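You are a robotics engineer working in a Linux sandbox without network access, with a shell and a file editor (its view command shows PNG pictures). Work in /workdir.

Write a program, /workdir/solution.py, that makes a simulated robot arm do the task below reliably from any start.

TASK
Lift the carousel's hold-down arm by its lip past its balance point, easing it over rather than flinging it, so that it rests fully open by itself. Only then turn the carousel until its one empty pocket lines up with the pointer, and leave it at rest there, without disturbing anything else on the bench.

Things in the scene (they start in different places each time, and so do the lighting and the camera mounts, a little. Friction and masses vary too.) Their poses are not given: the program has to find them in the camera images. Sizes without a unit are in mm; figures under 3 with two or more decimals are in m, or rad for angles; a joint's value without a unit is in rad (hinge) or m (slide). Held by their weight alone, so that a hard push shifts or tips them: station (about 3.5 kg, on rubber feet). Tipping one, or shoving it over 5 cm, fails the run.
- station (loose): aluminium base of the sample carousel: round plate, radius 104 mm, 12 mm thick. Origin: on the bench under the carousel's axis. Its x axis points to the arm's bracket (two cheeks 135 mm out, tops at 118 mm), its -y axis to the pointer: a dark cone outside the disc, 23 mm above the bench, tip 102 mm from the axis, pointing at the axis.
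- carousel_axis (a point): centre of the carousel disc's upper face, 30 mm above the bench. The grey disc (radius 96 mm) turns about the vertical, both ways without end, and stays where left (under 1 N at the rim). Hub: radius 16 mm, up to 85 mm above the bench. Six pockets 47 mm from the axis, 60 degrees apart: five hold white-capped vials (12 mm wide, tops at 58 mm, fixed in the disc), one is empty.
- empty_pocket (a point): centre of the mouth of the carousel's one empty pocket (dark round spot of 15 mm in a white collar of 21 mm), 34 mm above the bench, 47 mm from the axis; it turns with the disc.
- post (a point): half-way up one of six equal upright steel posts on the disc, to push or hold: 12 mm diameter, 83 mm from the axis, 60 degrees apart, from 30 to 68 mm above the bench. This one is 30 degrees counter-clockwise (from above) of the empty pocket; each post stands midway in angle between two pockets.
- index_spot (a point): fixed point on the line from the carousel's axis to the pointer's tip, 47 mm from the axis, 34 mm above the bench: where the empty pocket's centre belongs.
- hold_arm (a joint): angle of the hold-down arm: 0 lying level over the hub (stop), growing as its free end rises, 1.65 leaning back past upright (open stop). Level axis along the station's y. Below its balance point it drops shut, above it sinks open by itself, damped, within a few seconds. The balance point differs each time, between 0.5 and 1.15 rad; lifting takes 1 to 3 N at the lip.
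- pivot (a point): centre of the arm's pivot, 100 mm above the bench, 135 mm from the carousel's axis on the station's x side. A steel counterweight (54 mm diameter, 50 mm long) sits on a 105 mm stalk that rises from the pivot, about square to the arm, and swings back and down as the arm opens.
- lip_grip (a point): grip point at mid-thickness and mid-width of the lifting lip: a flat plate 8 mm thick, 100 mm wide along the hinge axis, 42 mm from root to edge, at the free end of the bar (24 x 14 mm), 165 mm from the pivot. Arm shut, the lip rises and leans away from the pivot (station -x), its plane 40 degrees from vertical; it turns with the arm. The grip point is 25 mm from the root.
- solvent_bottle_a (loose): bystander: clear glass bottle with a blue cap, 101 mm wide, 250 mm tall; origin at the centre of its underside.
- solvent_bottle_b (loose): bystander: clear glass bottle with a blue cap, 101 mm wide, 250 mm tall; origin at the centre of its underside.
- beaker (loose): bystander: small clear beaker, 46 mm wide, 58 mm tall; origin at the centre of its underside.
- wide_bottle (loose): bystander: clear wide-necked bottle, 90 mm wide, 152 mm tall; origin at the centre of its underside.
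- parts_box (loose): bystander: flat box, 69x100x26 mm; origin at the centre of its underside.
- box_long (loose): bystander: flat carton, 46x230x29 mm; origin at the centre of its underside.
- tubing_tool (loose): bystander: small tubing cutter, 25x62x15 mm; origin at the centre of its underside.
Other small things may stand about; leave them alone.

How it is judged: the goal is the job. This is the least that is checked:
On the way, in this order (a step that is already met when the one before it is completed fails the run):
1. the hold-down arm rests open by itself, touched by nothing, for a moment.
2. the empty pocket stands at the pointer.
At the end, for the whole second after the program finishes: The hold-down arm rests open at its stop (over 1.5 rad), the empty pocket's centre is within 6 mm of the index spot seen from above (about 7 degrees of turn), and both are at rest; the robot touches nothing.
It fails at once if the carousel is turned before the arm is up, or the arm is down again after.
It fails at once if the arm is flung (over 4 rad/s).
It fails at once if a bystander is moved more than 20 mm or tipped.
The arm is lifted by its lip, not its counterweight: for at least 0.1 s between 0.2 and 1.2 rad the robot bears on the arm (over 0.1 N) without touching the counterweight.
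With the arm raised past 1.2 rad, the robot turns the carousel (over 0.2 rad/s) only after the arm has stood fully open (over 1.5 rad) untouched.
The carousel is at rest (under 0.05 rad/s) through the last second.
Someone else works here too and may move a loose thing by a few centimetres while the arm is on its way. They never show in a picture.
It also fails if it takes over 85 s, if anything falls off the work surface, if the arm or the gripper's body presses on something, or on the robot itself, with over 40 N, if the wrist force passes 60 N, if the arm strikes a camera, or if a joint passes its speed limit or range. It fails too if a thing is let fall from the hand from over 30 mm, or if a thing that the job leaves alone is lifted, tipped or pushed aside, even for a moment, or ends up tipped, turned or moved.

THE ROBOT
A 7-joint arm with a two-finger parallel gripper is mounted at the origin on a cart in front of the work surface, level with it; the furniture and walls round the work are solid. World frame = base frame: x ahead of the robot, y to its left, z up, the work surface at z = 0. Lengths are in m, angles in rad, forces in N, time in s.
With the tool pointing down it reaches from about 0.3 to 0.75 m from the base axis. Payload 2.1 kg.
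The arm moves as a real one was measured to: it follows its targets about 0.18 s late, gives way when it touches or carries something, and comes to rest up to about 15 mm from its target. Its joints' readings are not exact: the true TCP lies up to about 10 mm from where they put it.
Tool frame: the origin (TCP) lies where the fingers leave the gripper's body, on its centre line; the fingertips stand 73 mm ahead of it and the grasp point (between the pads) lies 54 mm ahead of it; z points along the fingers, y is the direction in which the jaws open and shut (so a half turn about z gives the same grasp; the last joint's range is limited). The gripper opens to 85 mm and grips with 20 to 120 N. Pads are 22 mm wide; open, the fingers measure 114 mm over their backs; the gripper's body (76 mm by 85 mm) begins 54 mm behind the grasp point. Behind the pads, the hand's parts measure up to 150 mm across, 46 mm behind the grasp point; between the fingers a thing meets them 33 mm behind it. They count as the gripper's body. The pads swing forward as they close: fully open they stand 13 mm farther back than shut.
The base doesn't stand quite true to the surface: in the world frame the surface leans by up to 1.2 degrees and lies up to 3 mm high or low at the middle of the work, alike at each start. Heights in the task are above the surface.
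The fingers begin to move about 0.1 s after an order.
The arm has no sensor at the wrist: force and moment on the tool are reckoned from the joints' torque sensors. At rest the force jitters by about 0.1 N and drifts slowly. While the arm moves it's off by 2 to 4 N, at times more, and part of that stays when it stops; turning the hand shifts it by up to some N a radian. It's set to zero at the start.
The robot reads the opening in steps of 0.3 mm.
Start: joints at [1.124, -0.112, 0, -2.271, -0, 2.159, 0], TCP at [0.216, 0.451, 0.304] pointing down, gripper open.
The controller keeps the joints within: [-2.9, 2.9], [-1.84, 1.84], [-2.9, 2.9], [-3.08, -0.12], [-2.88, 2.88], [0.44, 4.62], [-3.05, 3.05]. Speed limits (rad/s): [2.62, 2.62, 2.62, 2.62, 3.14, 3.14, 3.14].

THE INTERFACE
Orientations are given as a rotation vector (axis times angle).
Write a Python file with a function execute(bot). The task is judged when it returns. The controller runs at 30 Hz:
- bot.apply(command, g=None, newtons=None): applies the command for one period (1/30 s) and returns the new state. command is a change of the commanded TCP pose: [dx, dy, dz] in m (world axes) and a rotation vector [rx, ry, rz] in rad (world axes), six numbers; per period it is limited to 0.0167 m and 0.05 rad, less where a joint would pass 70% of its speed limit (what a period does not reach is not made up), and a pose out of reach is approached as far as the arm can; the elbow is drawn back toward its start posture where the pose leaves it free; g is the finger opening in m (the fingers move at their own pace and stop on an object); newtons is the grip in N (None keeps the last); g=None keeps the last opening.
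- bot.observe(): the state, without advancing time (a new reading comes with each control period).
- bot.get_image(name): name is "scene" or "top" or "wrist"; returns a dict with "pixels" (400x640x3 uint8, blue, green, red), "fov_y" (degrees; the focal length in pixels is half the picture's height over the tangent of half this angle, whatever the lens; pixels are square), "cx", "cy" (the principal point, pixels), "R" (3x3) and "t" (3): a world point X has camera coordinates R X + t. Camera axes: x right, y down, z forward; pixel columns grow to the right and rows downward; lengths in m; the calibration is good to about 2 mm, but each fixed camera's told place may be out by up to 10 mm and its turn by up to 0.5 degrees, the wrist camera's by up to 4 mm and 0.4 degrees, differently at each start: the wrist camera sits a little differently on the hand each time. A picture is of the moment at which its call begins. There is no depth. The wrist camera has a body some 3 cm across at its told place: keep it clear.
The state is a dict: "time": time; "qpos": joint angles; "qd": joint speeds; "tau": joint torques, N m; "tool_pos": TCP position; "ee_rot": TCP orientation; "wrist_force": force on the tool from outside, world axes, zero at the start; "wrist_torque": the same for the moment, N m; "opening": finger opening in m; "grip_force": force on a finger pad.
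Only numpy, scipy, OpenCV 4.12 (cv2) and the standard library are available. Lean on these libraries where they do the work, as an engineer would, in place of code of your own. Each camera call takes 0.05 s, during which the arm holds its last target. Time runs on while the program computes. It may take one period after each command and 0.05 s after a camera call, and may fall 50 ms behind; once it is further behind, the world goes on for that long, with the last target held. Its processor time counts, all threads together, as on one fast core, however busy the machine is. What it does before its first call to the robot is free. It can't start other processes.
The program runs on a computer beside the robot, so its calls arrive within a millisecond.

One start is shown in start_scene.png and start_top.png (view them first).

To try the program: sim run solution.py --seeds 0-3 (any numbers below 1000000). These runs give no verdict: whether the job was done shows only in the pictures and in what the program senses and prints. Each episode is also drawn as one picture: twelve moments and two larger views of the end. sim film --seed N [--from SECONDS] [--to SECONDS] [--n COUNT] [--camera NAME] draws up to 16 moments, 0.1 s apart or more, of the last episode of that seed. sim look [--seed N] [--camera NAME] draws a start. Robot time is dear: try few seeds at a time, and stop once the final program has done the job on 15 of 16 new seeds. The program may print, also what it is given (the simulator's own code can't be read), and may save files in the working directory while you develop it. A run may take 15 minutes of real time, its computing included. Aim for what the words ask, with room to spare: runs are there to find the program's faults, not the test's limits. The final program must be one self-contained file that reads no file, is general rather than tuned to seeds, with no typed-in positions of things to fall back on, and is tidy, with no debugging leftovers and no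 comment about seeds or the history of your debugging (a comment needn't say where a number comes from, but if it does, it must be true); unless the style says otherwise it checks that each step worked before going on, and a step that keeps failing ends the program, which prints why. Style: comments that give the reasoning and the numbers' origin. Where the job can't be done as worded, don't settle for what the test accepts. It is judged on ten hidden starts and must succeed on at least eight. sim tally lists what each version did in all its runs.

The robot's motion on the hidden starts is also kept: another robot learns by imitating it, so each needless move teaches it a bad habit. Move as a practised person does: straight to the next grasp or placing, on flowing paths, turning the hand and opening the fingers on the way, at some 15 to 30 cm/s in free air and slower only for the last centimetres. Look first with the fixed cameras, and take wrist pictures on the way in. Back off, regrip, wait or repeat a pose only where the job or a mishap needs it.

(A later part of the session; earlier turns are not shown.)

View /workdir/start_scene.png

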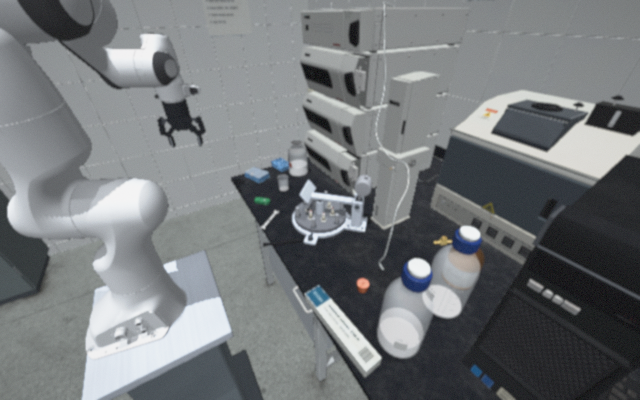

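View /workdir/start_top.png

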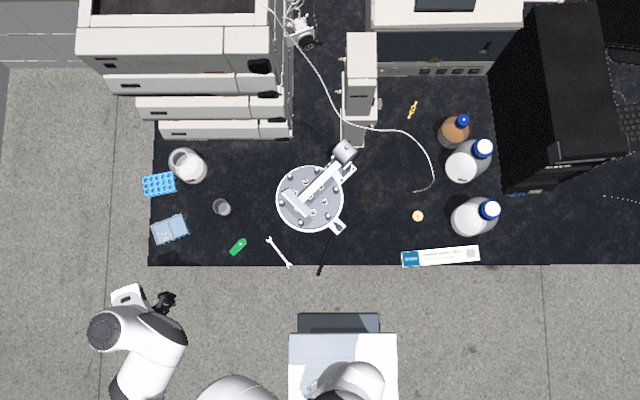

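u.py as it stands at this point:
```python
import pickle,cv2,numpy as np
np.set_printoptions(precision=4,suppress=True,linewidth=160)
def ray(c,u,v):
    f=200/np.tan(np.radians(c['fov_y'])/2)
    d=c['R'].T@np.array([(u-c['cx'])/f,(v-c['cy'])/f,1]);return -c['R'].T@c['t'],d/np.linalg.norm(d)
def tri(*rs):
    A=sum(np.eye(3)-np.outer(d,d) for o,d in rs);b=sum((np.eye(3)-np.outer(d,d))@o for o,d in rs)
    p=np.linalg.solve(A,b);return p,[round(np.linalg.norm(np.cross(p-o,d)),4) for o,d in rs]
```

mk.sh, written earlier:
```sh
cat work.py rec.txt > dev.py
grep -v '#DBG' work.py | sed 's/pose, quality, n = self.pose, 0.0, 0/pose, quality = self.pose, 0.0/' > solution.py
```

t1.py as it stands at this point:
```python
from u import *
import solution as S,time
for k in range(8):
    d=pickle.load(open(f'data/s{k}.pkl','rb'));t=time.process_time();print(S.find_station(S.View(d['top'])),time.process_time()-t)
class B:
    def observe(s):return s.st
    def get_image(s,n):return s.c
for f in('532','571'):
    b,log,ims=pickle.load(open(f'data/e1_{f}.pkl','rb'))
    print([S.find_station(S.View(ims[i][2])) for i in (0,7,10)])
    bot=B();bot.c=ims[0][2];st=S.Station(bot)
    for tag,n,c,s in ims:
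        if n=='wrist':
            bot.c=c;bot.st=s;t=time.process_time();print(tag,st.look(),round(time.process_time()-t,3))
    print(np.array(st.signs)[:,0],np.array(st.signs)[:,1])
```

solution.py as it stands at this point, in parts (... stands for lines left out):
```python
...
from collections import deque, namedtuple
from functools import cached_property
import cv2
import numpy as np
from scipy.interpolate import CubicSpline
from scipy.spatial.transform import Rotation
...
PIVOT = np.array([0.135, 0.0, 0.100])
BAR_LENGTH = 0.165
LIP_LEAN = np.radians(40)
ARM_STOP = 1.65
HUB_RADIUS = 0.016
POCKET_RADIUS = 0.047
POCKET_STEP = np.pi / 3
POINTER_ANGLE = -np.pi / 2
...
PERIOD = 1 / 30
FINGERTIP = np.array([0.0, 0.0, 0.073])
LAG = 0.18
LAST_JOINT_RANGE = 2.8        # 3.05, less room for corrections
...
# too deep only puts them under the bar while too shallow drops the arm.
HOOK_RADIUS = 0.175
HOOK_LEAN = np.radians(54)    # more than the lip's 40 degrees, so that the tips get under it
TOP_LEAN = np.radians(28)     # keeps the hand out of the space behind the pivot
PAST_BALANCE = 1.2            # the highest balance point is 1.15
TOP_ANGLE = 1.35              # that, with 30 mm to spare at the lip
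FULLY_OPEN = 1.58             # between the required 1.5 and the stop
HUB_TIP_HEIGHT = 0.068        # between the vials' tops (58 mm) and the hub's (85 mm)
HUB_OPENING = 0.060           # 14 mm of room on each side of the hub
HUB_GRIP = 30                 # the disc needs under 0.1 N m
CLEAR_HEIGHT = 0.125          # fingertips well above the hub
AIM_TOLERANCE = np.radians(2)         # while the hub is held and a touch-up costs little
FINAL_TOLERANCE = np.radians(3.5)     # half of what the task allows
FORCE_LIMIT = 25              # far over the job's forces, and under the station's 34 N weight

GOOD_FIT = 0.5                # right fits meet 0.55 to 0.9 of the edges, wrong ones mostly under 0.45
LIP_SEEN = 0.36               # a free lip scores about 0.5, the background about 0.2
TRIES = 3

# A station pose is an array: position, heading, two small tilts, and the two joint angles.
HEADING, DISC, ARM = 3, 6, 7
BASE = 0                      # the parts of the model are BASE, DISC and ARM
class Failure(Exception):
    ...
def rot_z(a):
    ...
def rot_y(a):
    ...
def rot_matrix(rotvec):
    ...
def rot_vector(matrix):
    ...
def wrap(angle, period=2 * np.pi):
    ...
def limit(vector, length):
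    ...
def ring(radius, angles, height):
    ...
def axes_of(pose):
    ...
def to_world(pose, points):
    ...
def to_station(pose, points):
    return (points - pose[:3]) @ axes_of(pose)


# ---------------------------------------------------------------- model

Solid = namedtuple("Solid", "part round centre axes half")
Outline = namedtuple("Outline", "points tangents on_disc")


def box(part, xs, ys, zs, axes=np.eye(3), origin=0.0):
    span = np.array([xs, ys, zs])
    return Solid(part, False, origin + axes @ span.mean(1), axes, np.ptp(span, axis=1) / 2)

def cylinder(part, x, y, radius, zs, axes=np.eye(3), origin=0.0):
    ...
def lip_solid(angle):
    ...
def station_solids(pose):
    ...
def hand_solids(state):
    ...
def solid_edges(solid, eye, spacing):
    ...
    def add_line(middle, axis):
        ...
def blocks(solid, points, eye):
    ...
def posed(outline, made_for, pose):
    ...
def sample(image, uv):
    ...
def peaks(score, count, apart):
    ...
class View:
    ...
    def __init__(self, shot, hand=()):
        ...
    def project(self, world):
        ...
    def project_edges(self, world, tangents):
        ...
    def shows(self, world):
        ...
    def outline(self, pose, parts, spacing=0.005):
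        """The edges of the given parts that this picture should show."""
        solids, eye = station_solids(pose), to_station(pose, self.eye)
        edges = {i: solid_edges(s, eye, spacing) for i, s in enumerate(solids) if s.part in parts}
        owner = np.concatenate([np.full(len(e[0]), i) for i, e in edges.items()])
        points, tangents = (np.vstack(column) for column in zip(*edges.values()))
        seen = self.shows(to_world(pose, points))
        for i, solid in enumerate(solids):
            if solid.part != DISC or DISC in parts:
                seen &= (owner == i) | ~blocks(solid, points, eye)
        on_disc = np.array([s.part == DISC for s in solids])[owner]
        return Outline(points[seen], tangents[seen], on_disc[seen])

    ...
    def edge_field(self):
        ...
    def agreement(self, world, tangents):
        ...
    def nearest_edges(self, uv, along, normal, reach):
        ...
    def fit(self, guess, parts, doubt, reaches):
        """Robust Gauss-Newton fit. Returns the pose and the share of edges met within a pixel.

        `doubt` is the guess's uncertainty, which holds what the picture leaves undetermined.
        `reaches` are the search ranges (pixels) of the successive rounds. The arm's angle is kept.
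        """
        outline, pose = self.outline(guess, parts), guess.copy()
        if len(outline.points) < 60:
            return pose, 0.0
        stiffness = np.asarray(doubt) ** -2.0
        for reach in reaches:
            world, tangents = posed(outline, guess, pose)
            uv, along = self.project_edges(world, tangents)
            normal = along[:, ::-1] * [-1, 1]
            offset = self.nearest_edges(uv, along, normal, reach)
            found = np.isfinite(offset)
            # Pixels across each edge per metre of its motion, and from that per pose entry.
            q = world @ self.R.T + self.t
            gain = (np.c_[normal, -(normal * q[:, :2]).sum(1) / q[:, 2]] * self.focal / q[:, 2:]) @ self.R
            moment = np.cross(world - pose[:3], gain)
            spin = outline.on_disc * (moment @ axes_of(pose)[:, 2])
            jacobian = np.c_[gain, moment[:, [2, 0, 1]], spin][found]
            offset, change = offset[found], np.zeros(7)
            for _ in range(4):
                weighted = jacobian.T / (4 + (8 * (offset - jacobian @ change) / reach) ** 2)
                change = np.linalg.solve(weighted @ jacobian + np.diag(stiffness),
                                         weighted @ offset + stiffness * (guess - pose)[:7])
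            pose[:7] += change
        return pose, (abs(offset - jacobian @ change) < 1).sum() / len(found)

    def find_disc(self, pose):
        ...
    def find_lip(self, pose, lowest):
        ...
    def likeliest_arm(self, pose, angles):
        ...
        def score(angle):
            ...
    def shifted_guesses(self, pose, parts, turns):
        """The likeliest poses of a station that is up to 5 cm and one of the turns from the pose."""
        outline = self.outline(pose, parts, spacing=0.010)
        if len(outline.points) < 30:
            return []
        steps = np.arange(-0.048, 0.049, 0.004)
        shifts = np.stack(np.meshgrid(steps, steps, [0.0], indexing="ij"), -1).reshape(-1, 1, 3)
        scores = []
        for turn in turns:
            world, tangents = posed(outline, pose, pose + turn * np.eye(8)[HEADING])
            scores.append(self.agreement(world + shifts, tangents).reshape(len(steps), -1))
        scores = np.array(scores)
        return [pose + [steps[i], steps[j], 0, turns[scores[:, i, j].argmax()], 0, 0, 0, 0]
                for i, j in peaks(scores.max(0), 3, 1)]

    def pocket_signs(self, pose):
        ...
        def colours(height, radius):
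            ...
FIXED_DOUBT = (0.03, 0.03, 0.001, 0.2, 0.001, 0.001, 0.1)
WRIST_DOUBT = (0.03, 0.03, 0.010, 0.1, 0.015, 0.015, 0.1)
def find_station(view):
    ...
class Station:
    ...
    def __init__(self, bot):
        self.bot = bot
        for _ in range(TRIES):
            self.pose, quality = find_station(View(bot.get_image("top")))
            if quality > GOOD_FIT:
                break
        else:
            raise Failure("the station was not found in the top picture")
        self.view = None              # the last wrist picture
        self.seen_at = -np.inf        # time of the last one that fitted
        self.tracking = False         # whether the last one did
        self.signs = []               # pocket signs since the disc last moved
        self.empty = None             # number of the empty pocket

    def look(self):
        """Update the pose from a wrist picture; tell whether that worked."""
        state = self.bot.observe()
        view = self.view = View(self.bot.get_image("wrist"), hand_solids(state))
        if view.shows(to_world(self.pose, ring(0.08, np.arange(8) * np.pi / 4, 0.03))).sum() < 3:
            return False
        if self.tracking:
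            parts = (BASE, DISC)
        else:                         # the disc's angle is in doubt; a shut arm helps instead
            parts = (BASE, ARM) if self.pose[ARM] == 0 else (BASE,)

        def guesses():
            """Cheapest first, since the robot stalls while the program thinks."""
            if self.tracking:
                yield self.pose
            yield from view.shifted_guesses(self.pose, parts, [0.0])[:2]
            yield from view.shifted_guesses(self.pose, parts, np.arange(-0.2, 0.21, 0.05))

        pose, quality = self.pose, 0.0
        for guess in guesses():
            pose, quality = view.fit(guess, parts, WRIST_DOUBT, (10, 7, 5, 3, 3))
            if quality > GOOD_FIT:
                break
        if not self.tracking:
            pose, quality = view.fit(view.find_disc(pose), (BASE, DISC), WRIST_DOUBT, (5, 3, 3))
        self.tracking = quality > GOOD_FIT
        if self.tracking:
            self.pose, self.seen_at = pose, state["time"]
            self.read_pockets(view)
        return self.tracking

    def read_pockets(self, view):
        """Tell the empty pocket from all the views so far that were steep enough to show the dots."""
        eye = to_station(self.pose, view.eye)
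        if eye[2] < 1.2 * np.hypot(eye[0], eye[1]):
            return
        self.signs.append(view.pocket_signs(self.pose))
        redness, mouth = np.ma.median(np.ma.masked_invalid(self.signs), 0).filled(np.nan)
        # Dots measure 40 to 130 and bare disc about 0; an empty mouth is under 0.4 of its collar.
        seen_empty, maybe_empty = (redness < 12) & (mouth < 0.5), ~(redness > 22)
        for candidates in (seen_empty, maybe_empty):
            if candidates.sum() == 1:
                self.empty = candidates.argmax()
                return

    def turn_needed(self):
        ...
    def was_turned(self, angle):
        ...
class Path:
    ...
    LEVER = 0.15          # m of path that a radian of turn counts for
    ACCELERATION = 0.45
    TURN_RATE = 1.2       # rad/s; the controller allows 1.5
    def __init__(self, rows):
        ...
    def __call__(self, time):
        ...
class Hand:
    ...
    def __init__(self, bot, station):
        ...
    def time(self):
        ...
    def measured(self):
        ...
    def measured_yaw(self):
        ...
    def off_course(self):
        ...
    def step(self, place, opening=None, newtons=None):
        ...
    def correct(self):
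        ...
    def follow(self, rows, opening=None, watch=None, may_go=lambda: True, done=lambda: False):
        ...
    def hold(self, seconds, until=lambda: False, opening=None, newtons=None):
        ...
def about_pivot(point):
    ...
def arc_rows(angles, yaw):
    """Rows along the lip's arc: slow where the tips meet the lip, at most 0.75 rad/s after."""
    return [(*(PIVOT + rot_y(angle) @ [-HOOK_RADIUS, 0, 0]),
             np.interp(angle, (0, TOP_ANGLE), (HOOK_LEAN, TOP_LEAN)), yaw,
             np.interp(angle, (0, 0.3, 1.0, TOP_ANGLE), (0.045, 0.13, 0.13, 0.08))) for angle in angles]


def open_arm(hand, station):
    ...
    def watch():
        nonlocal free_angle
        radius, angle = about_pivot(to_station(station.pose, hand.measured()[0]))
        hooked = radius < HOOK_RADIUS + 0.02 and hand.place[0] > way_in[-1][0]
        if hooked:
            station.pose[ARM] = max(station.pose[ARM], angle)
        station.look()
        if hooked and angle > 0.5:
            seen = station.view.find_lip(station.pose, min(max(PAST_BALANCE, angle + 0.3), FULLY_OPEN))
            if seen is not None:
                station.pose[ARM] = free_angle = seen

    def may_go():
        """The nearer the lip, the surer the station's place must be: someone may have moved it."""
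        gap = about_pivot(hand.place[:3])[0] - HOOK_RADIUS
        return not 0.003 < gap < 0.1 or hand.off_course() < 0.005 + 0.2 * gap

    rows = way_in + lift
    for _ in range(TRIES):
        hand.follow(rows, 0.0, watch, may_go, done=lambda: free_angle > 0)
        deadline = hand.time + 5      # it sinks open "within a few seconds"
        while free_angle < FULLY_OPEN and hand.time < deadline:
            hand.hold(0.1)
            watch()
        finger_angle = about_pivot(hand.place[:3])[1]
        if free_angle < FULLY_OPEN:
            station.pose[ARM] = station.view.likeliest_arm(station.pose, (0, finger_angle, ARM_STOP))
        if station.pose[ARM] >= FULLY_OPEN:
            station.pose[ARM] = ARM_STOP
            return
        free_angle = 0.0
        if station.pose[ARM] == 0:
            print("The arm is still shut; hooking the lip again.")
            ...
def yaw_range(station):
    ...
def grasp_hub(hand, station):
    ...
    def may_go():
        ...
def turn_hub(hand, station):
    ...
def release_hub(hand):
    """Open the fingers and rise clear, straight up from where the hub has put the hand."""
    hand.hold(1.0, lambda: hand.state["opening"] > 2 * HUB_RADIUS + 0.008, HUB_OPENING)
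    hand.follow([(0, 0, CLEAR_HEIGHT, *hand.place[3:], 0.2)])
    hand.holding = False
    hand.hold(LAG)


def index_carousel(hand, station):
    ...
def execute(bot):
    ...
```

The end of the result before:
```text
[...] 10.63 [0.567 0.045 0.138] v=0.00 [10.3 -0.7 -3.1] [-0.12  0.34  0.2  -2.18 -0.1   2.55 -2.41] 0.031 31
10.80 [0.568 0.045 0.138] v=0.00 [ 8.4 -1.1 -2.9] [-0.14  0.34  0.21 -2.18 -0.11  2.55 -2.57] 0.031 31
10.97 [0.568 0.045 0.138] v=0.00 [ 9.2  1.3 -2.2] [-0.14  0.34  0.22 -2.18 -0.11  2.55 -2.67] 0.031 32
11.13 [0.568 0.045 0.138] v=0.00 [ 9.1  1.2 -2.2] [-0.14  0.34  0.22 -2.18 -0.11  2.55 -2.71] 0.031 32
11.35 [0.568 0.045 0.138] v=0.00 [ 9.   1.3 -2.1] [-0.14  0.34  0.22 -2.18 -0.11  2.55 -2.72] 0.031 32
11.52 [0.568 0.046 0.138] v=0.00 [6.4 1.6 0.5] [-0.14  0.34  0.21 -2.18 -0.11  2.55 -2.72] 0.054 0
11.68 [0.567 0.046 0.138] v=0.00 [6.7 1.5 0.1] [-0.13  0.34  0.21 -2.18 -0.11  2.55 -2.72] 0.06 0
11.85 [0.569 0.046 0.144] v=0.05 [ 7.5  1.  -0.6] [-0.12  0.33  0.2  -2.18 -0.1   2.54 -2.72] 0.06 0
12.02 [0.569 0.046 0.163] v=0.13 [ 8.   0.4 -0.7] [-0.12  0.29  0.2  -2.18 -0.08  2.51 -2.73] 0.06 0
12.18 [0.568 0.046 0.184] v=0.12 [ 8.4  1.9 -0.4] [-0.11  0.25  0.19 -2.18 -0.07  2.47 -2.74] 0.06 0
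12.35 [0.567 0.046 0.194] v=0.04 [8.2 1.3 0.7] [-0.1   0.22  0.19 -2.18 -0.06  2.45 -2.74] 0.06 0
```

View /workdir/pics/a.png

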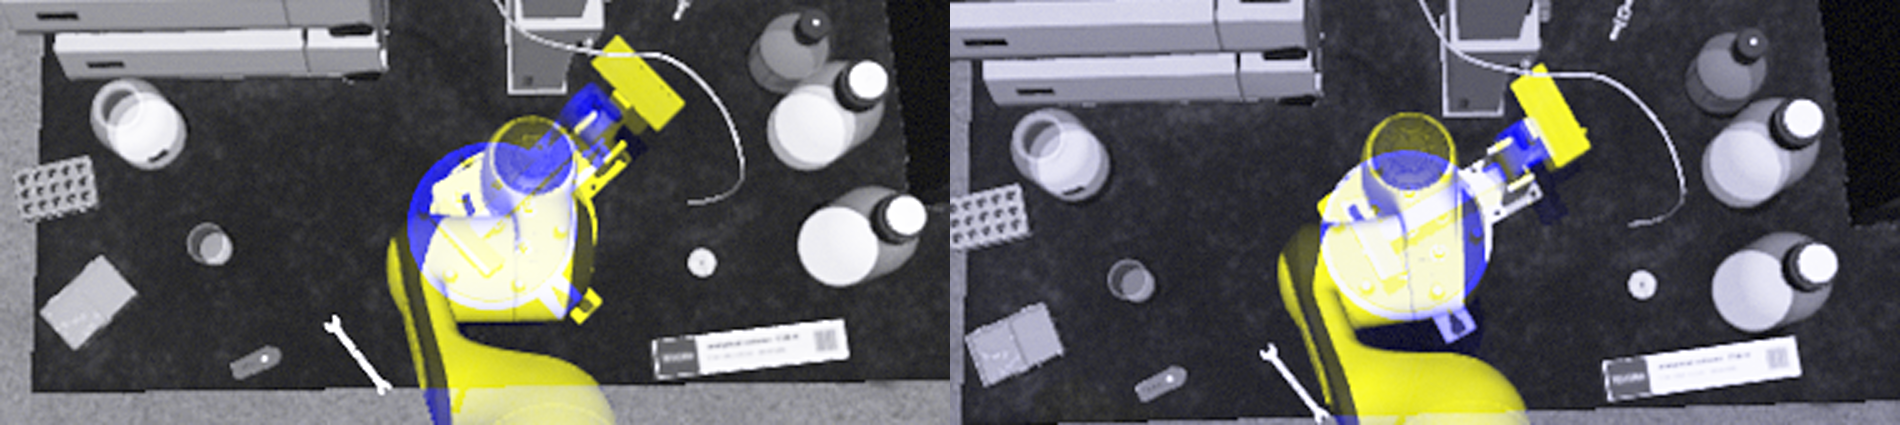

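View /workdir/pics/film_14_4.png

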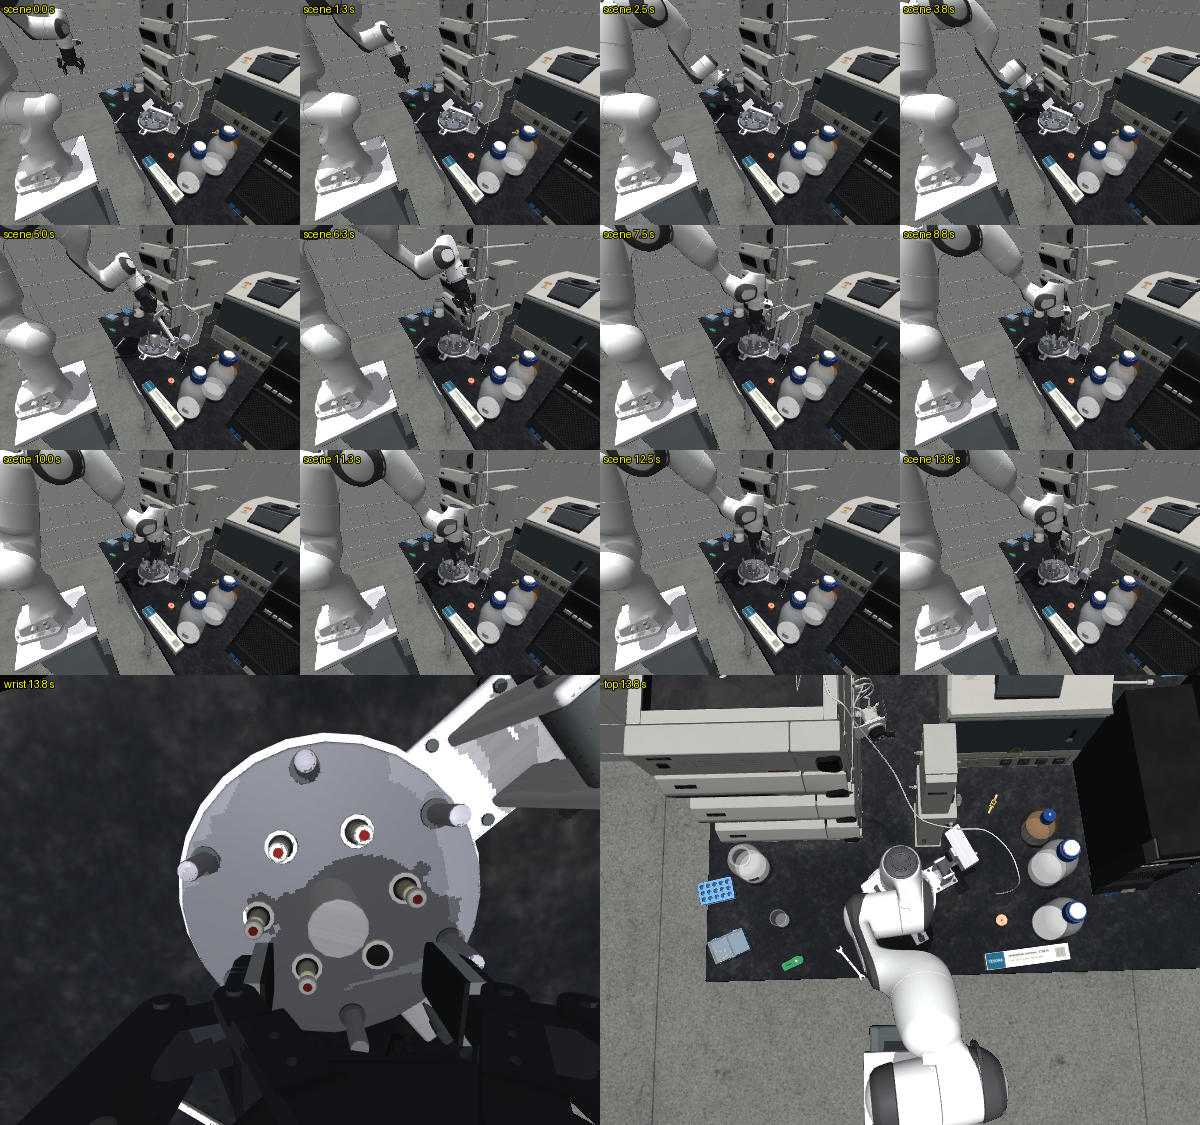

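```bash
cd /workdir; python3 - <<'E'
s=open('work.py').read()
def rep(a,b):
    global s
    assert s.count(a)==1,a
    s=s.replace(a,b)
rep("HUB_TIP_HEIGHT = 0.068 ","HUB_TIP_HEIGHT = 0.070 ")
rep("FORCE_LIMIT = 25 ","FORCE_LIMIT = 30 ")
rep('''        if hooked:
            station.pose[ARM] = max(station.pose[ARM], angle)
''','''        station.pose[ARM] = free_angle or (max(angle, 0) if hooked else 0)
''')
rep('''            seen = station.view.find_lip(station.pose, min(max(PAST_BALANCE, angle + 0.3), FULLY_OPEN))
            if seen is not None:
                station.pose[ARM] = free_angle = seen
''','''            ahead = np.clip(angle + 0.2, PAST_BALANCE, FULLY_OPEN)
            free_angle = station.view.find_lip(station.pose, ahead) or free_angle
''')
rep('''        finger_angle = about_pivot(hand.place[:3])[1]
        if free_angle < FULLY_OPEN:
            station.pose[ARM] = station.view.likeliest_arm(station.pose, (0, finger_angle, ARM_STOP))
        if station.pose[ARM] >= FULLY_OPEN:
            station.pose[ARM] = ARM_STOP
            return
        free_angle = 0.0
        if station.pose[ARM] == 0:
''','''        # If the lip never showed clearly, the arm is shut, on the fingers, or open in poor light.
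        finger_angle = about_pivot(hand.place[:3])[1]
        arm_angle = ARM_STOP if free_angle >= FULLY_OPEN else \\
            station.view.likeliest_arm(station.pose, (0, finger_angle, ARM_STOP))
        station.pose[ARM], free_angle = arm_angle, 0.0
        if arm_angle == ARM_STOP:
            return
        if arm_angle == 0:
''')
rep('''    """Open the fingers and rise clear, straight up from where the hub has put the hand."""
    hand.hold(1.0, lambda: hand.state["opening"] > 2 * HUB_RADIUS + 0.008, HUB_OPENING)
    hand.follow([(0, 0, CLEAR_HEIGHT, *hand.place[3:], 0.2)])
    hand.holding = False
''','''    """Open the fingers and rise clear, to where the wrist camera sees most of the disc."""
    hand.hold(1.0, lambda: hand.state["opening"] > 2 * HUB_RADIUS + 0.008, HUB_OPENING)
    hand.holding = False
    hand.follow([(0, 0, CLEAR_HEIGHT, *hand.place[3:], 0.2)])
''')
rep("slow where the tips meet the lip, at most 0.75 rad/s after.","slow where the tips meet the lip, then about 0.7 rad/s.")
open('work.py','w').write(s)
E
sh mk.sh
cat > inj.txt <<'E'

_arc = arc_rows; _n=[0]
_follow = Hand.follow
def _f(self, rows, *a, **k):
    _n[0]+=1
    if _n[0]==1:   # first lift passes outside the lip
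        rows=[r if r[0]<-0.1 else (*(PIVOT+(np.array(r[:3])-PIVOT)*max(1,0.222/np.linalg.norm(np.array(r[:3])-PIVOT))),*r[3:]) for r in rows]
    return _follow(self, rows, *a, **k)
Hand.follow=_f
_turn=turn_hub; _m=[0]
def turn_hub(hand, station):
    _turn(hand, station); _m[0]+=1
    if _m[0]==1:   # leave it 12 degrees off, unknown to the tracker
        hand.follow([(*hand.place[:4], hand.place[4]-0.21*np.sign(hand.place[4]-1), 0.25)]); hand.hold(0.4)
E
cat work.py inj.txt rec.txt > dev2.py; sim run dev2.py --seeds 5 | grep -v "tip r"
```

```text
seed 5: ran (24.2 s)
  peaks (forces smoothed over 0.04 s; joint_speed as a share of its limit): {'wrist_N': 10.96, 'joint_speed': 0.37}
  printed:
    look 0.92 q=0.76 n=1 [ 0.5619  0.0247  0.0043 -0.7871  0.0113 -0.0206  0.3867  0.    ]
    look 1.20 q=0.81 n=1 [ 0.563   0.0287  0.0074 -0.8023  0.0109 -0.0401  0.4042  0.    ]
    look 1.48 q=0.79 n=1 [ 0.5647  0.031   0.0061 -0.7984  0.0132 -0.0434  0.4055  0.    ]
    look 1.77 q=0.81 n=1 [ 0.5654  0.0331  0.0048 -0.7925  0.0166 -0.0441  0.4037  0.    ]
    look 2.05 q=0.80 n=1 [ 0.5654  0.0336  0.0034 -0.7882  0.0179 -0.0436  0.4039  0.    ]
    look 2.33 q=0.81 n=1 [ 0.5654  0.0334  0.0028 -0.7876  0.0185 -0.0439  0.4056  0.    ]
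    look 2.62 q=0.85 n=1 [ 0.5652  0.0331  0.0025 -0.7865  0.0208 -0.0448  0.4049  0.    ]
    look 2.90 q=0.84 n=1 [ 0.5648  0.0329  0.0023 -0.7855  0.0216 -0.0444  0.4046  0.    ]
    look 3.18 q=0.83 n=1 [ 0.5648  0.0328  0.0021 -0.7876  0.0207 -0.0435  0.4061  0.    ]
    look 3.47 q=0.84 n=1 [ 0.5652  0.0329  0.002  -0.7876  0.0209 -0.0446  0.4056  0.    ]
    look 3.75 q=0.82 n=1 [ 0.5656  0.0326  0.0024 -0.7892  0.0197 -0.0441  0.4062  0.    ]
    look 4.03 q=0.78 n=1 [ 0.566   0.032   0.0025 -0.7911  0.0178 -0.0441  0.4052  0.    ]
    look 4.32 q=0.73 n=1 [ 0.5663  0.0313  0.0026 -0.7933  0.0162 -0.0435  0.4071  0.    ]
    look 4.60 q=0.77 n=1 [ 0.5666  0.0303  0.0028 -0.7961  0.0142 -0.0408  0.4073  0.    ]
    look 4.88 q=0.77 n=1 [ 0.5666  0.0293  0.0027 -0.7972  0.0118 -0.0394  0.4042  0.    ]
    look 5.17 q=0.81 n=1 [ 0.5669  0.0282  0.002  -0.799   0.0102 -0.0372  0.4028  0.    ]
    look 5.45 q=0.75 n=1 [ 0.567   0.0273  0.0022 -0.8024  0.0058 -0.0407  0.402   0.    ]
    look 5.73 q=0.74 n=1 [ 0.5666  0.0269  0.0022 -0.8015  0.0037 -0.0413  0.4097  0.    ]
    look 5.95 q=0.73 n=1 [ 0.5665  0.0264  0.0017 -0.8029  0.0019 -0.0402  0.4001  0.    ]
    look 6.10 q=0.77 n=1 [ 0.5666  0.0263  0.0017 -0.8031  0.0013 -0.0388  0.4013  0.    ]
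    look 6.25 q=0.74 n=1 [ 0.5666  0.0262  0.0017 -0.8031  0.0011 -0.0399  0.402   0.    ]
    look 6.40 q=0.73 n=1 [ 0.5666  0.0262  0.0018 -0.8038  0.0006 -0.0395  0.4026  0.    ]
    look 6.55 q=0.73 n=1 [ 0.5667  0.0261  0.0018 -0.8041  0.0005 -0.0386  0.4011  0.    ]
    look 6.70 q=0.73 n=1 [ 0.5666  0.0261  0.0017 -0.8035  0.0012 -0.0387  0.4008  0.    ]
    look 6.85 q=0.74 n=1 [ 0.5666  0.0261  0.0017 -0.8034  0.0007 -0.039   0.4016  0.    ]
    look 7.00 q=0.74 n=1 [ 0.5666  0.0261  0.0018 -0.8033  0.0007 -0.0392  0.4017  0.    ]
    look 7.15 q=0.73 n=1 [ 0.5666  0.0261  0.0018 -0.8039  0.0007 -0.0389  0.4015  0.    ]
    look 7.30 q=0.73 n=1 [ 0.5667  0.0261  0.0018 -0.804   0.0004 -0.0387  0.4011  0.    ]
    look 7.45 q=0.73 n=1 [ 0.5666  0.0261  0.0018 -0.8038  0.0005 -0.0388  0.4011  0.    ]
    look 7.60 q=0.74 n=1 [ 0.5666  0.0261  0.0017 -0.8038  0.0005 -0.0393  0.4014  0.    ]
    look 7.75 q=0.72 n=1 [ 0.5667  0.0261  0.0018 -0.8038  0.001  -0.0385  0.4     0.    ]
    look 7.90 q=0.73 n=1 [ 0.5667  0.0261  0.0018 -0.8037  0.0014 -0.0382  0.4001  0.    ]
    look 8.05 q=0.72 n=1 [ 0.5666  0.0261  0.0018 -0.8036  0.0009 -0.0388  0.4001  0.    ]
    look 8.20 q=0.73 n=1 [ 0.5666  0.0261  0.0019 -0.8035  0.0012 -0.0389  0.4005  0.    ]
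    look 8.35 q=0.73 n=1 [ 0.5666  0.0261  0.0019 -0.8035  0.001  -0.0387  0.4007  0.    ]
    look 8.50 q=0.73 n=1 [ 0.5666  0.0261  0.0019 -0.8035  0.001  -0.0386  0.4009  0.    ]
    look 8.65 q=0.74 n=1 [ 0.5666  0.0261  0.0019 -0.8034  0.001  -0.0389  0.4004  0.    ]
    look 8.80 q=0.72 n=1 [ 0.5666  0.0261  0.0019 -0.8036  0.0008 -0.039   0.4007  0.    ]
    look 8.95 q=0.73 n=1 [ 0.5666  0.0261  0.0019 -0.8035  0.0007 -0.0391  0.4006  0.    ]
    look 9.10 q=0.74 n=1 [ 0.5666  0.0261  0.0019 -0.8035  0.0007 -0.0392  0.4006  0.    ]
    look 9.25 q=0.74 n=1 [ 0.5666  0.0261  0.0018 -0.8035  0.0008 -0.0382  0.4002  0.    ]
    look 9.40 q=0.73 n=1 [ 0.5666  0.0261  0.0018 -0.8034  0.0008 -0.0394  0.4012  0.    ]
    look 9.55 q=0.74 n=1 [ 0.5666  0.0261  0.0018 -0.8035  0.0004 -0.0403  0.4024  0.    ]
    look 9.70 q=0.73 n=1 [ 0.5666  0.026   0.0018 -0.8035 -0.0003 -0.0413  0.4035  0.    ]
    look 9.85 q=0.74 n=1 [ 0.5666  0.026   0.0018 -0.8036 -0.0004 -0.041   0.4029  0.    ]
    look 10.00 q=0.74 n=1 [ 0.5666  0.026   0.0018 -0.8035  0.0002 -0.0401  0.4014  0.    ]
    look 10.15 q=0.73 n=1 [ 0.5666  0.026   0.0017 -0.8031  0.     -0.0411  0.4028  0.    ]
    look 10.30 q=0.73 n=1 [ 0.5666  0.026   0.0017 -0.8033  0.     -0.0409  0.4027  0.    ]
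    look 10.45 q=0.73 n=1 [ 0.5666  0.026   0.0019 -0.8037  0.     -0.0405  0.4024  0.    ]
    look 10.60 q=0.74 n=1 [ 0.5666  0.026   0.0017 -0.8034 -0.0005 -0.0421  0.4036  0.    ]
    look 10.75 q=0.74 n=1 [ 0.5666  0.026   0.0018 -0.8034 -0.0006 -0.0425  0.4039  0.    ]
    look 10.90 q=0.73 n=1 [ 0.5666  0.0261  0.0017 -0.8033 -0.0001 -0.0416  0.4028  0.    ]
    The arm is still shut; hooking the lip again.
    look 11.25 q=0.72 n=1 [ 0.5664  0.0263  0.002  -0.8031 -0.0003 -0.0446  0.4074  0.    ]
    look 11.53 q=0.76 n=1 [ 0.5663  0.0265  0.0029 -0.8032  0.0024 -0.0427  0.3987  0.    ]
    look 11.82 q=0.76 n=1 [ 0.5655  0.028   0.0038 -0.8014  0.0062 -0.0391  0.4067  0.    ]
    look 12.10 q=0.74 n=1 [ 0.5651  0.0294  0.0049 -0.7996  0.0077 -0.0413  0.4069  0.    ]
    look 12.38 q=0.80 n=1 [ 0.5646  0.0316  0.0055 -0.7956  0.0119 -0.0418  0.4058  0.    ]
    look 12.67 q=0.82 n=1 [ 0.5652  0.033   0.0044 -0.7913  0.0153 -0.0424  0.4034  0.    ]
    look 12.95 q=0.81 n=1 [ 0.5658  0.0334  0.0034 -0.7886  0.0166 -0.0454  0.4041  0.    ]
    look 13.23 q=0.80 n=1 [ 0.5657  0.0332  0.0028 -0.7877  0.0178 -0.0457  0.4056  0.    ]
    look 13.52 q=0.82 n=1 [ 0.5655  0.0329  0.0024 -0.7862  0.0198 -0.0449  0.4042  0.    ]
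    look 13.80 q=0.83 n=1 [ 0.565   0.0329  0.0026 -0.7859  0.0236 -0.0455  0.4031  0.    ]
    look 14.08 q=0.84 n=1 [ 0.5647  0.0328  0.0026 -0.7851  0.0269 -0.0467  0.4041  0.    ]
    look 14.37 q=0.82 n=1 [ 0.5646  0.0327  0.0026 -0.7851  0.0288 -0.0462  0.4057  0.    ]
    look 14.65 q=0.80 n=1 [ 0.5647  0.0325  0.0026 -0.7853  0.0287 -0.0463  0.4053  0.    ]
    look 14.93 q=0.75 n=1 [ 0.5648  0.0322  0.0025 -0.7871  0.0243 -0.044   0.4033  0.1034]
    look 15.22 q=0.73 n=1 [ 0.5652  0.0318  0.0019 -0.791   0.0178 -0.0433  0.4046  0.3666]
    look 15.50 q=0.75 n=1 [ 0.5652  0.0313  0.002  -0.7924  0.0151 -0.0404  0.4033  0.5417]
       lip 1.20 0.15
    look 15.78 q=0.76 n=1 [ 0.5652  0.0303  0.002  -0.7937  0.011  -0.04    0.4037  0.7189]
       lip 1.42 0.11
    look 16.07 q=0.77 n=1 [ 0.5656  0.0292  0.0013 -0.7962  0.006  -0.0386  0.4024  0.9452]
       lip 1.21 0.18
    look 16.35 q=0.72 n=1 [ 0.5656  0.0285  0.0018 -0.7975  0.0073 -0.0389  0.4002  1.1223]
       lip 1.56 0.64
    look 16.67 q=0.79 n=1 [ 0.5654  0.0281  0.0013 -0.7982  0.0108 -0.0363  0.408   1.5623]
       lip 1.67 0.59
    look 17.02 q=0.80 n=1 [ 0.5653  0.0277  0.0012 -0.7993  0.01   -0.0337  0.4054  1.65  ]
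    look 17.30 q=0.74 n=1 [ 0.5646  0.0261  0.001  -0.8023  0.0048 -0.0343  0.4081  1.65  ]
    look 17.58 q=0.76 n=1 [ 0.5626  0.0243  0.002  -0.8043 -0.0018 -0.035   0.4034  1.65  ]
    look 17.87 q=0.72 n=1 [ 0.5612  0.0246  0.0017 -0.8025 -0.0012 -0.0302  0.403   1.65  ]
    look 18.15 q=0.71 n=1 [ 0.5607  0.0257  0.0016 -0.8006 -0.0009 -0.0299  0.4048  1.65  ]
    look 18.43 q=0.70 n=1 [ 0.5604  0.0263  0.0015 -0.8007 -0.0009 -0.0298  0.4057  1.65  ]
       pregrip [-0.0022  0.0003  0.003  -0.0013 -0.0031 -0.003 ] [0.0019 0.0013 0.0669]
    look 18.95 q=0.69 n=1 [ 0.5602  0.0272  0.0013 -0.7972 -0.0024 -0.0317  0.4008  1.65  ]
       turn needed 1.170 3 [-0.0013 -0.0005  0.0029 -0.0029 -0.0044 -0.0025] [ 5.1 -1.5 -6.9] -0.7423709075818117
    look 20.67 q=0.68 n=1 [ 0.5617  0.0249  0.0012 -0.8003 -0.0045 -0.033   1.5647  1.65  ]
       turn needed 0.006 3 [-0.0028 -0.0002  0.0031 -0.0124  0.0006  0.0078] [ 4.3 -4.1 -2.7] -1.8661616058510697
    look 22.75 q=0.51 n=1 [ 0.5618  0.0235  0.0015 -0.8042 -0.0078 -0.0326  1.5565  1.65  ]
    Done: the arm is open and the empty pocket is 0.8 degrees from the pointer.
    /workdir/data/r_22401.pkl
seed 5 drawn, picture: /workdir/pics/film_15_5.png
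1 run
```

```bash
cd /workdir; python3 - <<'E'
s=open('work.py').read()
def rep(a,b):
    global s
    assert s.count(a)==1,a
    s=s.replace(a,b)
rep('''        return pose, (abs(offset - jacobian @ change) < 1).sum() / len(found)
''','''        met = found.copy()
        met[found] = abs(offset - jacobian @ change) < 1
        return pose, min(met[group].mean() for group in (outline.on_disc, ~outline.on_disc) if group.any())
''')
rep('''        """Robust Gauss-Newton fit. Returns the pose and the share of edges met within a pixel.

''','''        """Robust Gauss-Newton fit. Returns the pose and the share of edges met within a pixel.

        The share is the worse of the disc's and the rest's, so that neither covers for the other.
''')
a=s.index("        if self.tracking:\n            parts");b=s.index("    def read_pockets")
s=s[:a]+'''        for n, (pose, quality) in enumerate(self.fits(view)):
            print("look %.2f q=%.2f n=%d" % (state["time"], quality, n), pose.round(4))  #DBG
            if quality > GOOD_FIT:
                self.pose, self.seen_at = pose, state["time"]
                self.read_pockets(view)
                return True
        return False

    def fits(self, view):
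        """Fits to a wrist picture, cheapest first, since the robot stalls while the program thinks."""
        reaches = (10, 7, 5, 3, 3)
        if np.isfinite(self.seen_at):
            yield view.fit(self.pose, (BASE, DISC), WRIST_DOUBT, reaches)
        # Something has moved: find the base anew, helped by the arm if it is shut, then the disc.
        parts = (BASE, ARM) if self.pose[ARM] == 0 else (BASE,)
        for turns in ([0.0], np.arange(-0.2, 0.21, 0.05)):
            for guess in view.shifted_guesses(self.pose, parts, turns):
                pose, _ = view.fit(guess, parts, WRIST_DOUBT, reaches)
                yield view.fit(view.find_disc(pose), (BASE, DISC), WRIST_DOUBT, reaches[2:])

'''+s[b:]
rep("        self.tracking = False         # whether the last one did\n","")
rep("peaks(scores.max(0), 3, 1)","peaks(scores.max(0), 2, 1)")
open('work.py','w').write(s)
E
sed -i "s/ | sed .*> solution.py/ | sed 's\/for n, (pose, quality) in enumerate(self.fits(view)):\/for pose, quality in self.fits(view):\/' > solution.py/" mk.sh; cat mk.sh; sh mk.sh
cat > t5.py <<'E'
from u import *
import work as S,time,sys,glob,io,contextlib,copy
class B:
    def observe(s):return s.st
    def get_image(s,n):return s.c
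rng=np.random.default_rng(1);bad=0;miss=0;tot=0;qs=[];ts=[]
for f in sorted(glob.glob('data/r_*.pkl')):
    log,ims=pickle.load(open(f,'rb'))
    bot=B();bot.c=ims[0][1];st=S.Station(bot);ly=None;top=False;out=[]
    for n,c,s in ims:
        if n!='wrist':continue
        bot.c=c;bot.st=s;R=S.rot_matrix(s['ee_rot'])
        r,a=S.about_pivot(S.to_station(st.pose,s['tool_pos']+R@S.FINGERTIP))
        if s['opening']>.01 and s['time']>3:st.pose[7]=1.65
        elif r<.195:st.pose[7]=max(a,0)
        else:st.pose[7]=0
        y=np.arctan2(R[1,0],R[0,0])
        if ly is not None and s['grip_force']>10:st.was_turned(S.wrap(y-ly))
        if s['grip_force']>10:ly=y
        b=io.StringIO()
        with contextlib.redirect_stdout(b): ok=st.look()
        L=b.getvalue().strip().split('\n')
        if len(L)>1 or (L[0] and not ok):print(f,*L,sep='\n   ')
        if not ok:continue
        qs.append(float(L[-1].split('q=')[1][:4]))
        for k in range(2):
            t=copy.copy(st);t.pose=st.pose.copy();t.signs=[]
            if k==0:a=rng.uniform(0,7);t.pose[:2]+=rng.uniform(.005,.042)*np.array([np.cos(a),np.sin(a)]);d=rng.normal()*.03;t.pose[3]+=d
            else:t.pose[6]+=rng.uniform(-.45,.45)
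            t0=time.process_time()
            with contextlib.redirect_stdout(io.StringIO()): ok=t.look()
            ts.append(time.process_time()-t0)
            tot+=1;e=np.linalg.norm(S.to_world(t.pose,np.array([-.04,0,.1]))-S.to_world(st.pose,np.array([-.04,0,.1])))
            if not ok:miss+=1;print('miss',f,s['time'],k)
            elif e>.004 or abs(t.pose[6]-st.pose[6])>.025:bad+=1;print('bad',f,round(s['time'],2),k,round(e,4),t.pose-st.pose)
    print(f,'final',np.degrees(st.turn_needed()),st.empty)
print(tot,bad,miss,np.percentile(qs,[0,5,50]),np.percentile(ts,[10,50,90,100]))
E
OMP_NUM_THREADS=1 OPENBLAS_NUM_THREADS=1 python3 t5.py
```

```text
cat work.py rec.txt > dev.py
grep -v '#DBG' work.py | sed 's/for n, (pose, quality) in enumerate(self.fits(view)):/for pose, quality in self.fits(view):/' > solution.py
data/r_15901.pkl
   look 1.77 q=0.19 n=0 [ 0.5595  0.0162  0.0031 -0.8358  0.0181 -0.0376 -0.4407  0.    ]
   look 1.77 q=0.74 n=1 [ 0.5505  0.0026  0.0075 -0.8359  0.0149 -0.0471 -0.3753  0.    ]
data/r_15901.pkl final 0.18717962221471526 3
bad data/r_22197.pkl 7.66 0 0.0028 [ 0.0001  0.     -0.0003  0.0726 -0.0017 -0.0011 -0.0727  0.    ]
bad data/r_22197.pkl 15.26 0 0.0011 [ 0.      0.     -0.0001 -0.027  -0.0004 -0.0003  0.0264  0.    ]
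data/r_22197.pkl final 1.944696792861724 1
bad data/r_22401.pkl 0.92 0 0.0044 [-0.0005  0.0017  0.0036 -0.0044 -0.0016 -0.0241  0.0068  0.    ]
bad data/r_22401.pkl 1.2 0 0.0029 [ 0.0004  0.0001 -0.0001  0.0677  0.0025 -0.0049 -0.0641  0.    ]
bad data/r_22401.pkl 1.48 0 0.0024 [ 0.0001  0.0002  0.0001 -0.0666  0.003  -0.0035  0.0679  0.    ]
bad data/r_22401.pkl 15.22 0 0.0023 [-0.0001 -0.0001 -0.0003  0.0644 -0.0025  0.0039 -0.0648  0.    ]
data/r_22401.pkl
   look 22.75 q=0.19 n=0 [ 0.5618  0.0235  0.0015 -0.8044 -0.008  -0.0325  1.5566  1.65  ]
   look 22.75 q=0.74 n=1 [ 0.5619  0.0235  0.0016 -0.8045 -0.0072 -0.0309  1.3774  1.65  ]
data/r_22401.pkl final 11.079798489659968 3
bad data/r_25635.pkl 3.17 0 0.0023 [ 0.0001  0.0001  0.0006 -0.0633 -0.0008 -0.0065  0.0633  0.    ]
bad data/r_25635.pkl 4.02 0 0.0031 [-0.0001 -0.0001 -0.0004  0.0866 -0.002   0.0047 -0.0875  0.    ]
bad data/r_25635.pkl 12.35 0 0.004 [ 0.0001 -0.0001 -0.0005  0.0688  0.0056 -0.0113 -0.0669  0.    ]
data/r_25635.pkl final 0.02861981957348075 2
data/r_31799.pkl
   look 2.30 q=0.24 n=0 [ 0.5794  0.0792  0.0073 -1.0169  0.0115 -0.0546  0.4234  0.    ]
   look 2.30 q=0.64 n=1 [ 0.5954  0.0675  0.0061 -0.9985  0.0176 -0.0499  0.3686  0.    ]
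bad data/r_31799.pkl 3.56 0 0.0027 [-0.0001  0.      0.0001 -0.0626 -0.0021  0.0017  0.0602  0.    ]
data/r_31799.pkl
   look 14.64 q=0.14 n=0 [ 0.5872  0.059   0.001  -0.9813 -0.0192 -0.0306 -2.6598  1.65  ]
   look 14.64 q=0.68 n=1 [ 0.5841  0.055   0.0034 -1.0112 -0.0075 -0.0296 -2.6513  1.65  ]
data/r_31799.pkl final 1.9642440982752902 1
402 10 0 [0.53 0.56 0.68] [0.0286 0.0854 0.1059 0.2725]
```

```bash
cd /workdir; python3 - <<'E'
s=open('work.py').read()
def rep(a,b):
    global s
    assert s.count(a)==1,a
    s=s.replace(a,b)
rep('"points tangents on_disc"','"points tangents on_disc on_box"')
rep('''        on_disc = np.array([s.part == DISC for s in solids])[owner]
        return Outline(points[seen], tangents[seen], on_disc[seen])''','''        on_disc, on_box = np.array([(s.part == DISC, not s.round) for s in solids])[owner[seen]].T
        return Outline(points[seen], tangents[seen], on_disc, on_box)''')
rep('''        return pose, min(met[group].mean() for group in (outline.on_disc, ~outline.on_disc) if group.any())
''','''        groups = outline.on_disc, outline.on_box, ~(outline.on_disc | outline.on_box)
        G.append([(met[g].mean() if g.any() else np.nan, g.sum()) for g in groups])  #TMP
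        return pose, min(met[group].mean() for group in groups if group.sum() >= 20)
''')
rep("The share is the worse of the disc's and the rest's, so that neither covers for the other.",
"The share is the worst of those for the edges that fix the disc's angle, the heading and\n        the position, so that none covers for another.")
rep("TRIES = 3\n","TRIES = 3\nG=[]  #TMP\n")
rep("GOOD_FIT = 0.5 ","GOOD_FIT = 0.4 ")
open('work.py','w').write(s)
t=open('t5.py').read()
t=t.replace("        qs.append(","        GG.append(S.G[-1]);qs.append(").replace("rng=np","GG=[];rng=np").replace("rng.normal()*.03","rng.normal()*.05")
t=t.replace("t.pose-st.pose)","t.pose-st.pose,np.array(S.G[-1]).ravel())")
t+="GG=np.array(GG);print(np.nanpercentile(GG[:,:,0],[0,2,10,50],axis=0),np.percentile(GG[:,:,1],[0,2,10,50],axis=0))"
open('t5.py','w').write(t)
E
OMP_NUM_THREADS=1 OPENBLAS_NUM_THREADS=1 python3 t5.py;  sed -i 's/import solution as S/import work as S/' t1.py; python3 t1.py 2>&1 | head -8
```

```text
data/r_15901.pkl
   look 1.77 q=0.18 n=0 [ 0.5595  0.0162  0.0031 -0.8358  0.0181 -0.0376 -0.4407  0.    ]
   look 1.77 q=0.74 n=1 [ 0.5505  0.0026  0.0075 -0.8359  0.0149 -0.0471 -0.3753  0.    ]
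data/r_15901.pkl final 0.18717962221471526 3
bad data/r_22197.pkl 15.26 0 0.0018 [ 0.      0.     -0.0002 -0.0408 -0.0017  0.0003  0.0377  0.    ] [  0.7297 148.          nan   0.       0.8187 160.    ]
data/r_22197.pkl final 1.944696792861724 1
bad data/r_22401.pkl 0.92 0 0.0044 [-0.0005  0.0017  0.0036 -0.0035 -0.0015 -0.0242  0.0058  0.    ] [  0.8     90.          nan   0.       0.9278 194.    ]
bad data/r_22401.pkl 1.2 0 0.0031 [ 0.0003  0.0001 -0.0001  0.0704  0.0029 -0.0057 -0.0678  0.    ] [  0.7644 191.       0.4951 103.       0.8266 271.    ]
bad data/r_22401.pkl 6.1 0 0.0068 [ 0.0023  0.0001 -0.0059 -0.0118 -0.0049  0.0101  0.0247  0.    ] [  0.442  138.       0.6087 115.       0.4793 121.    ]
bad data/r_22401.pkl 6.25 0 0.0044 [ 0.0017  0.0001 -0.0036 -0.0084 -0.0056  0.0015 -0.0139  0.    ] [  0.4167 132.       0.75   116.       0.5484 124.    ]
bad data/r_22401.pkl 7.45 1 0.0008 [-0.0001 -0.     -0.0005  0.001  -0.0002 -0.0041  0.0352  0.    ] [  0.4397 141.       0.8348 115.       0.8333 132.    ]
data/r_22401.pkl
   look 22.75 q=0.19 n=0 [ 0.5618  0.0235  0.0015 -0.8044 -0.008  -0.0325  1.5566  1.65  ]
   look 22.75 q=0.69 n=1 [ 0.5619  0.0235  0.0016 -0.8045 -0.0072 -0.0309  1.3774  1.65  ]
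data/r_22401.pkl final 11.079798489659968 3
bad data/r_25635.pkl 0.9 0 0.0033 [ 0.0005 -0.      0.0007  0.0734 -0.0032 -0.0112 -0.0715  0.    ] [  0.8358  67.       0.8      5.       0.8356 219.    ]
data/r_25635.pkl final 0.02861981957348075 2
bad data/r_31799.pkl 1.98 0 0.0028 [-0.0001  0.0001  0.0002 -0.07   -0.0004 -0.0003  0.0708  0.    ] [  0.6625 160.       0.4712 104.       0.801  196.    ]
data/r_31799.pkl
   look 2.30 q=0.20 n=0 [ 0.5794  0.0792  0.0073 -1.0169  0.0115 -0.0546  0.4234  0.    ]
   look 2.30 q=0.64 n=1 [ 0.5954  0.0675  0.0061 -0.9985  0.0176 -0.0499  0.3686  0.    ]
data/r_31799.pkl
   look 14.64 q=0.14 n=0 [ 0.5872  0.059   0.001  -0.9813 -0.0192 -0.0306 -2.6598  1.65  ]
   look 14.64 q=0.68 n=1 [ 0.5841  0.055   0.0034 -1.0112 -0.0075 -0.0296 -2.6513  1.65  ]
data/r_31799.pkl final 1.9642440982752902 1
402 8 0 [0.52 0.56 0.67] [0.0269 0.0844 0.13   0.3798]
[[0.529  0.5208 0.5385]
 [0.551  0.6295 0.5981]
 [0.5743 0.6947 0.6883]
 [0.6809 0.7937 0.8309]] [[ 69.   0. 100.]
 [ 96.   5. 105.]
 [112.  68. 134.]
 [147. 106. 148.]]
(array([ 0.5525,  0.017 ,  0.0001, -1.1516,  0.0002, -0.0004,  0.    ,  0.    ]), np.float64(0.8852040816326531)) 0.09698792899999997
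(array([ 0.5326,  0.1262, -0.0003, -0.5819,  0.0004, -0.0003,  0.    ,  0.    ]), np.float64(0.811704834605598)) 0.10005293100000001
(array([ 0.5734,  0.077 ,  0.0002, -1.0006,  0.    , -0.0002,  0.    ,  0.    ]), np.float64(0.7882653061224489)) 0.09452305700000019
(array([ 0.5469,  0.015 ,  0.0001, -0.8325,  0.    , -0.0002,  0.    ,  0.    ]), np.float64(0.817258883248731)) 0.0929335870000001
(array([ 0.5565,  0.054 , -0.0006, -1.1078,  0.0002, -0.0004,  0.    ,  0.    ]), np.float64(0.8380462724935732)) 0.09117056800000012
(array([ 0.5559,  0.0328, -0.0001, -0.7945,  0.    , -0.0002,  0.    ,  0.    ]), np.float64(0.7752525252525253)) 0.09880374799999991
(array([ 0.5684,  0.0149,  0.0001, -0.9286,  0.0002, -0.0004,  0.    ,  0.    ]), np.float64(0.8282828282828283)) 0.09217340600000012
(array([ 0.5543,  0.03  , -0.0002, -0.6897,  0.0002, -0.0006,  0.    ,  0.    ]), np.float64(0.8232323232323232)) 0.08668739300000006
```

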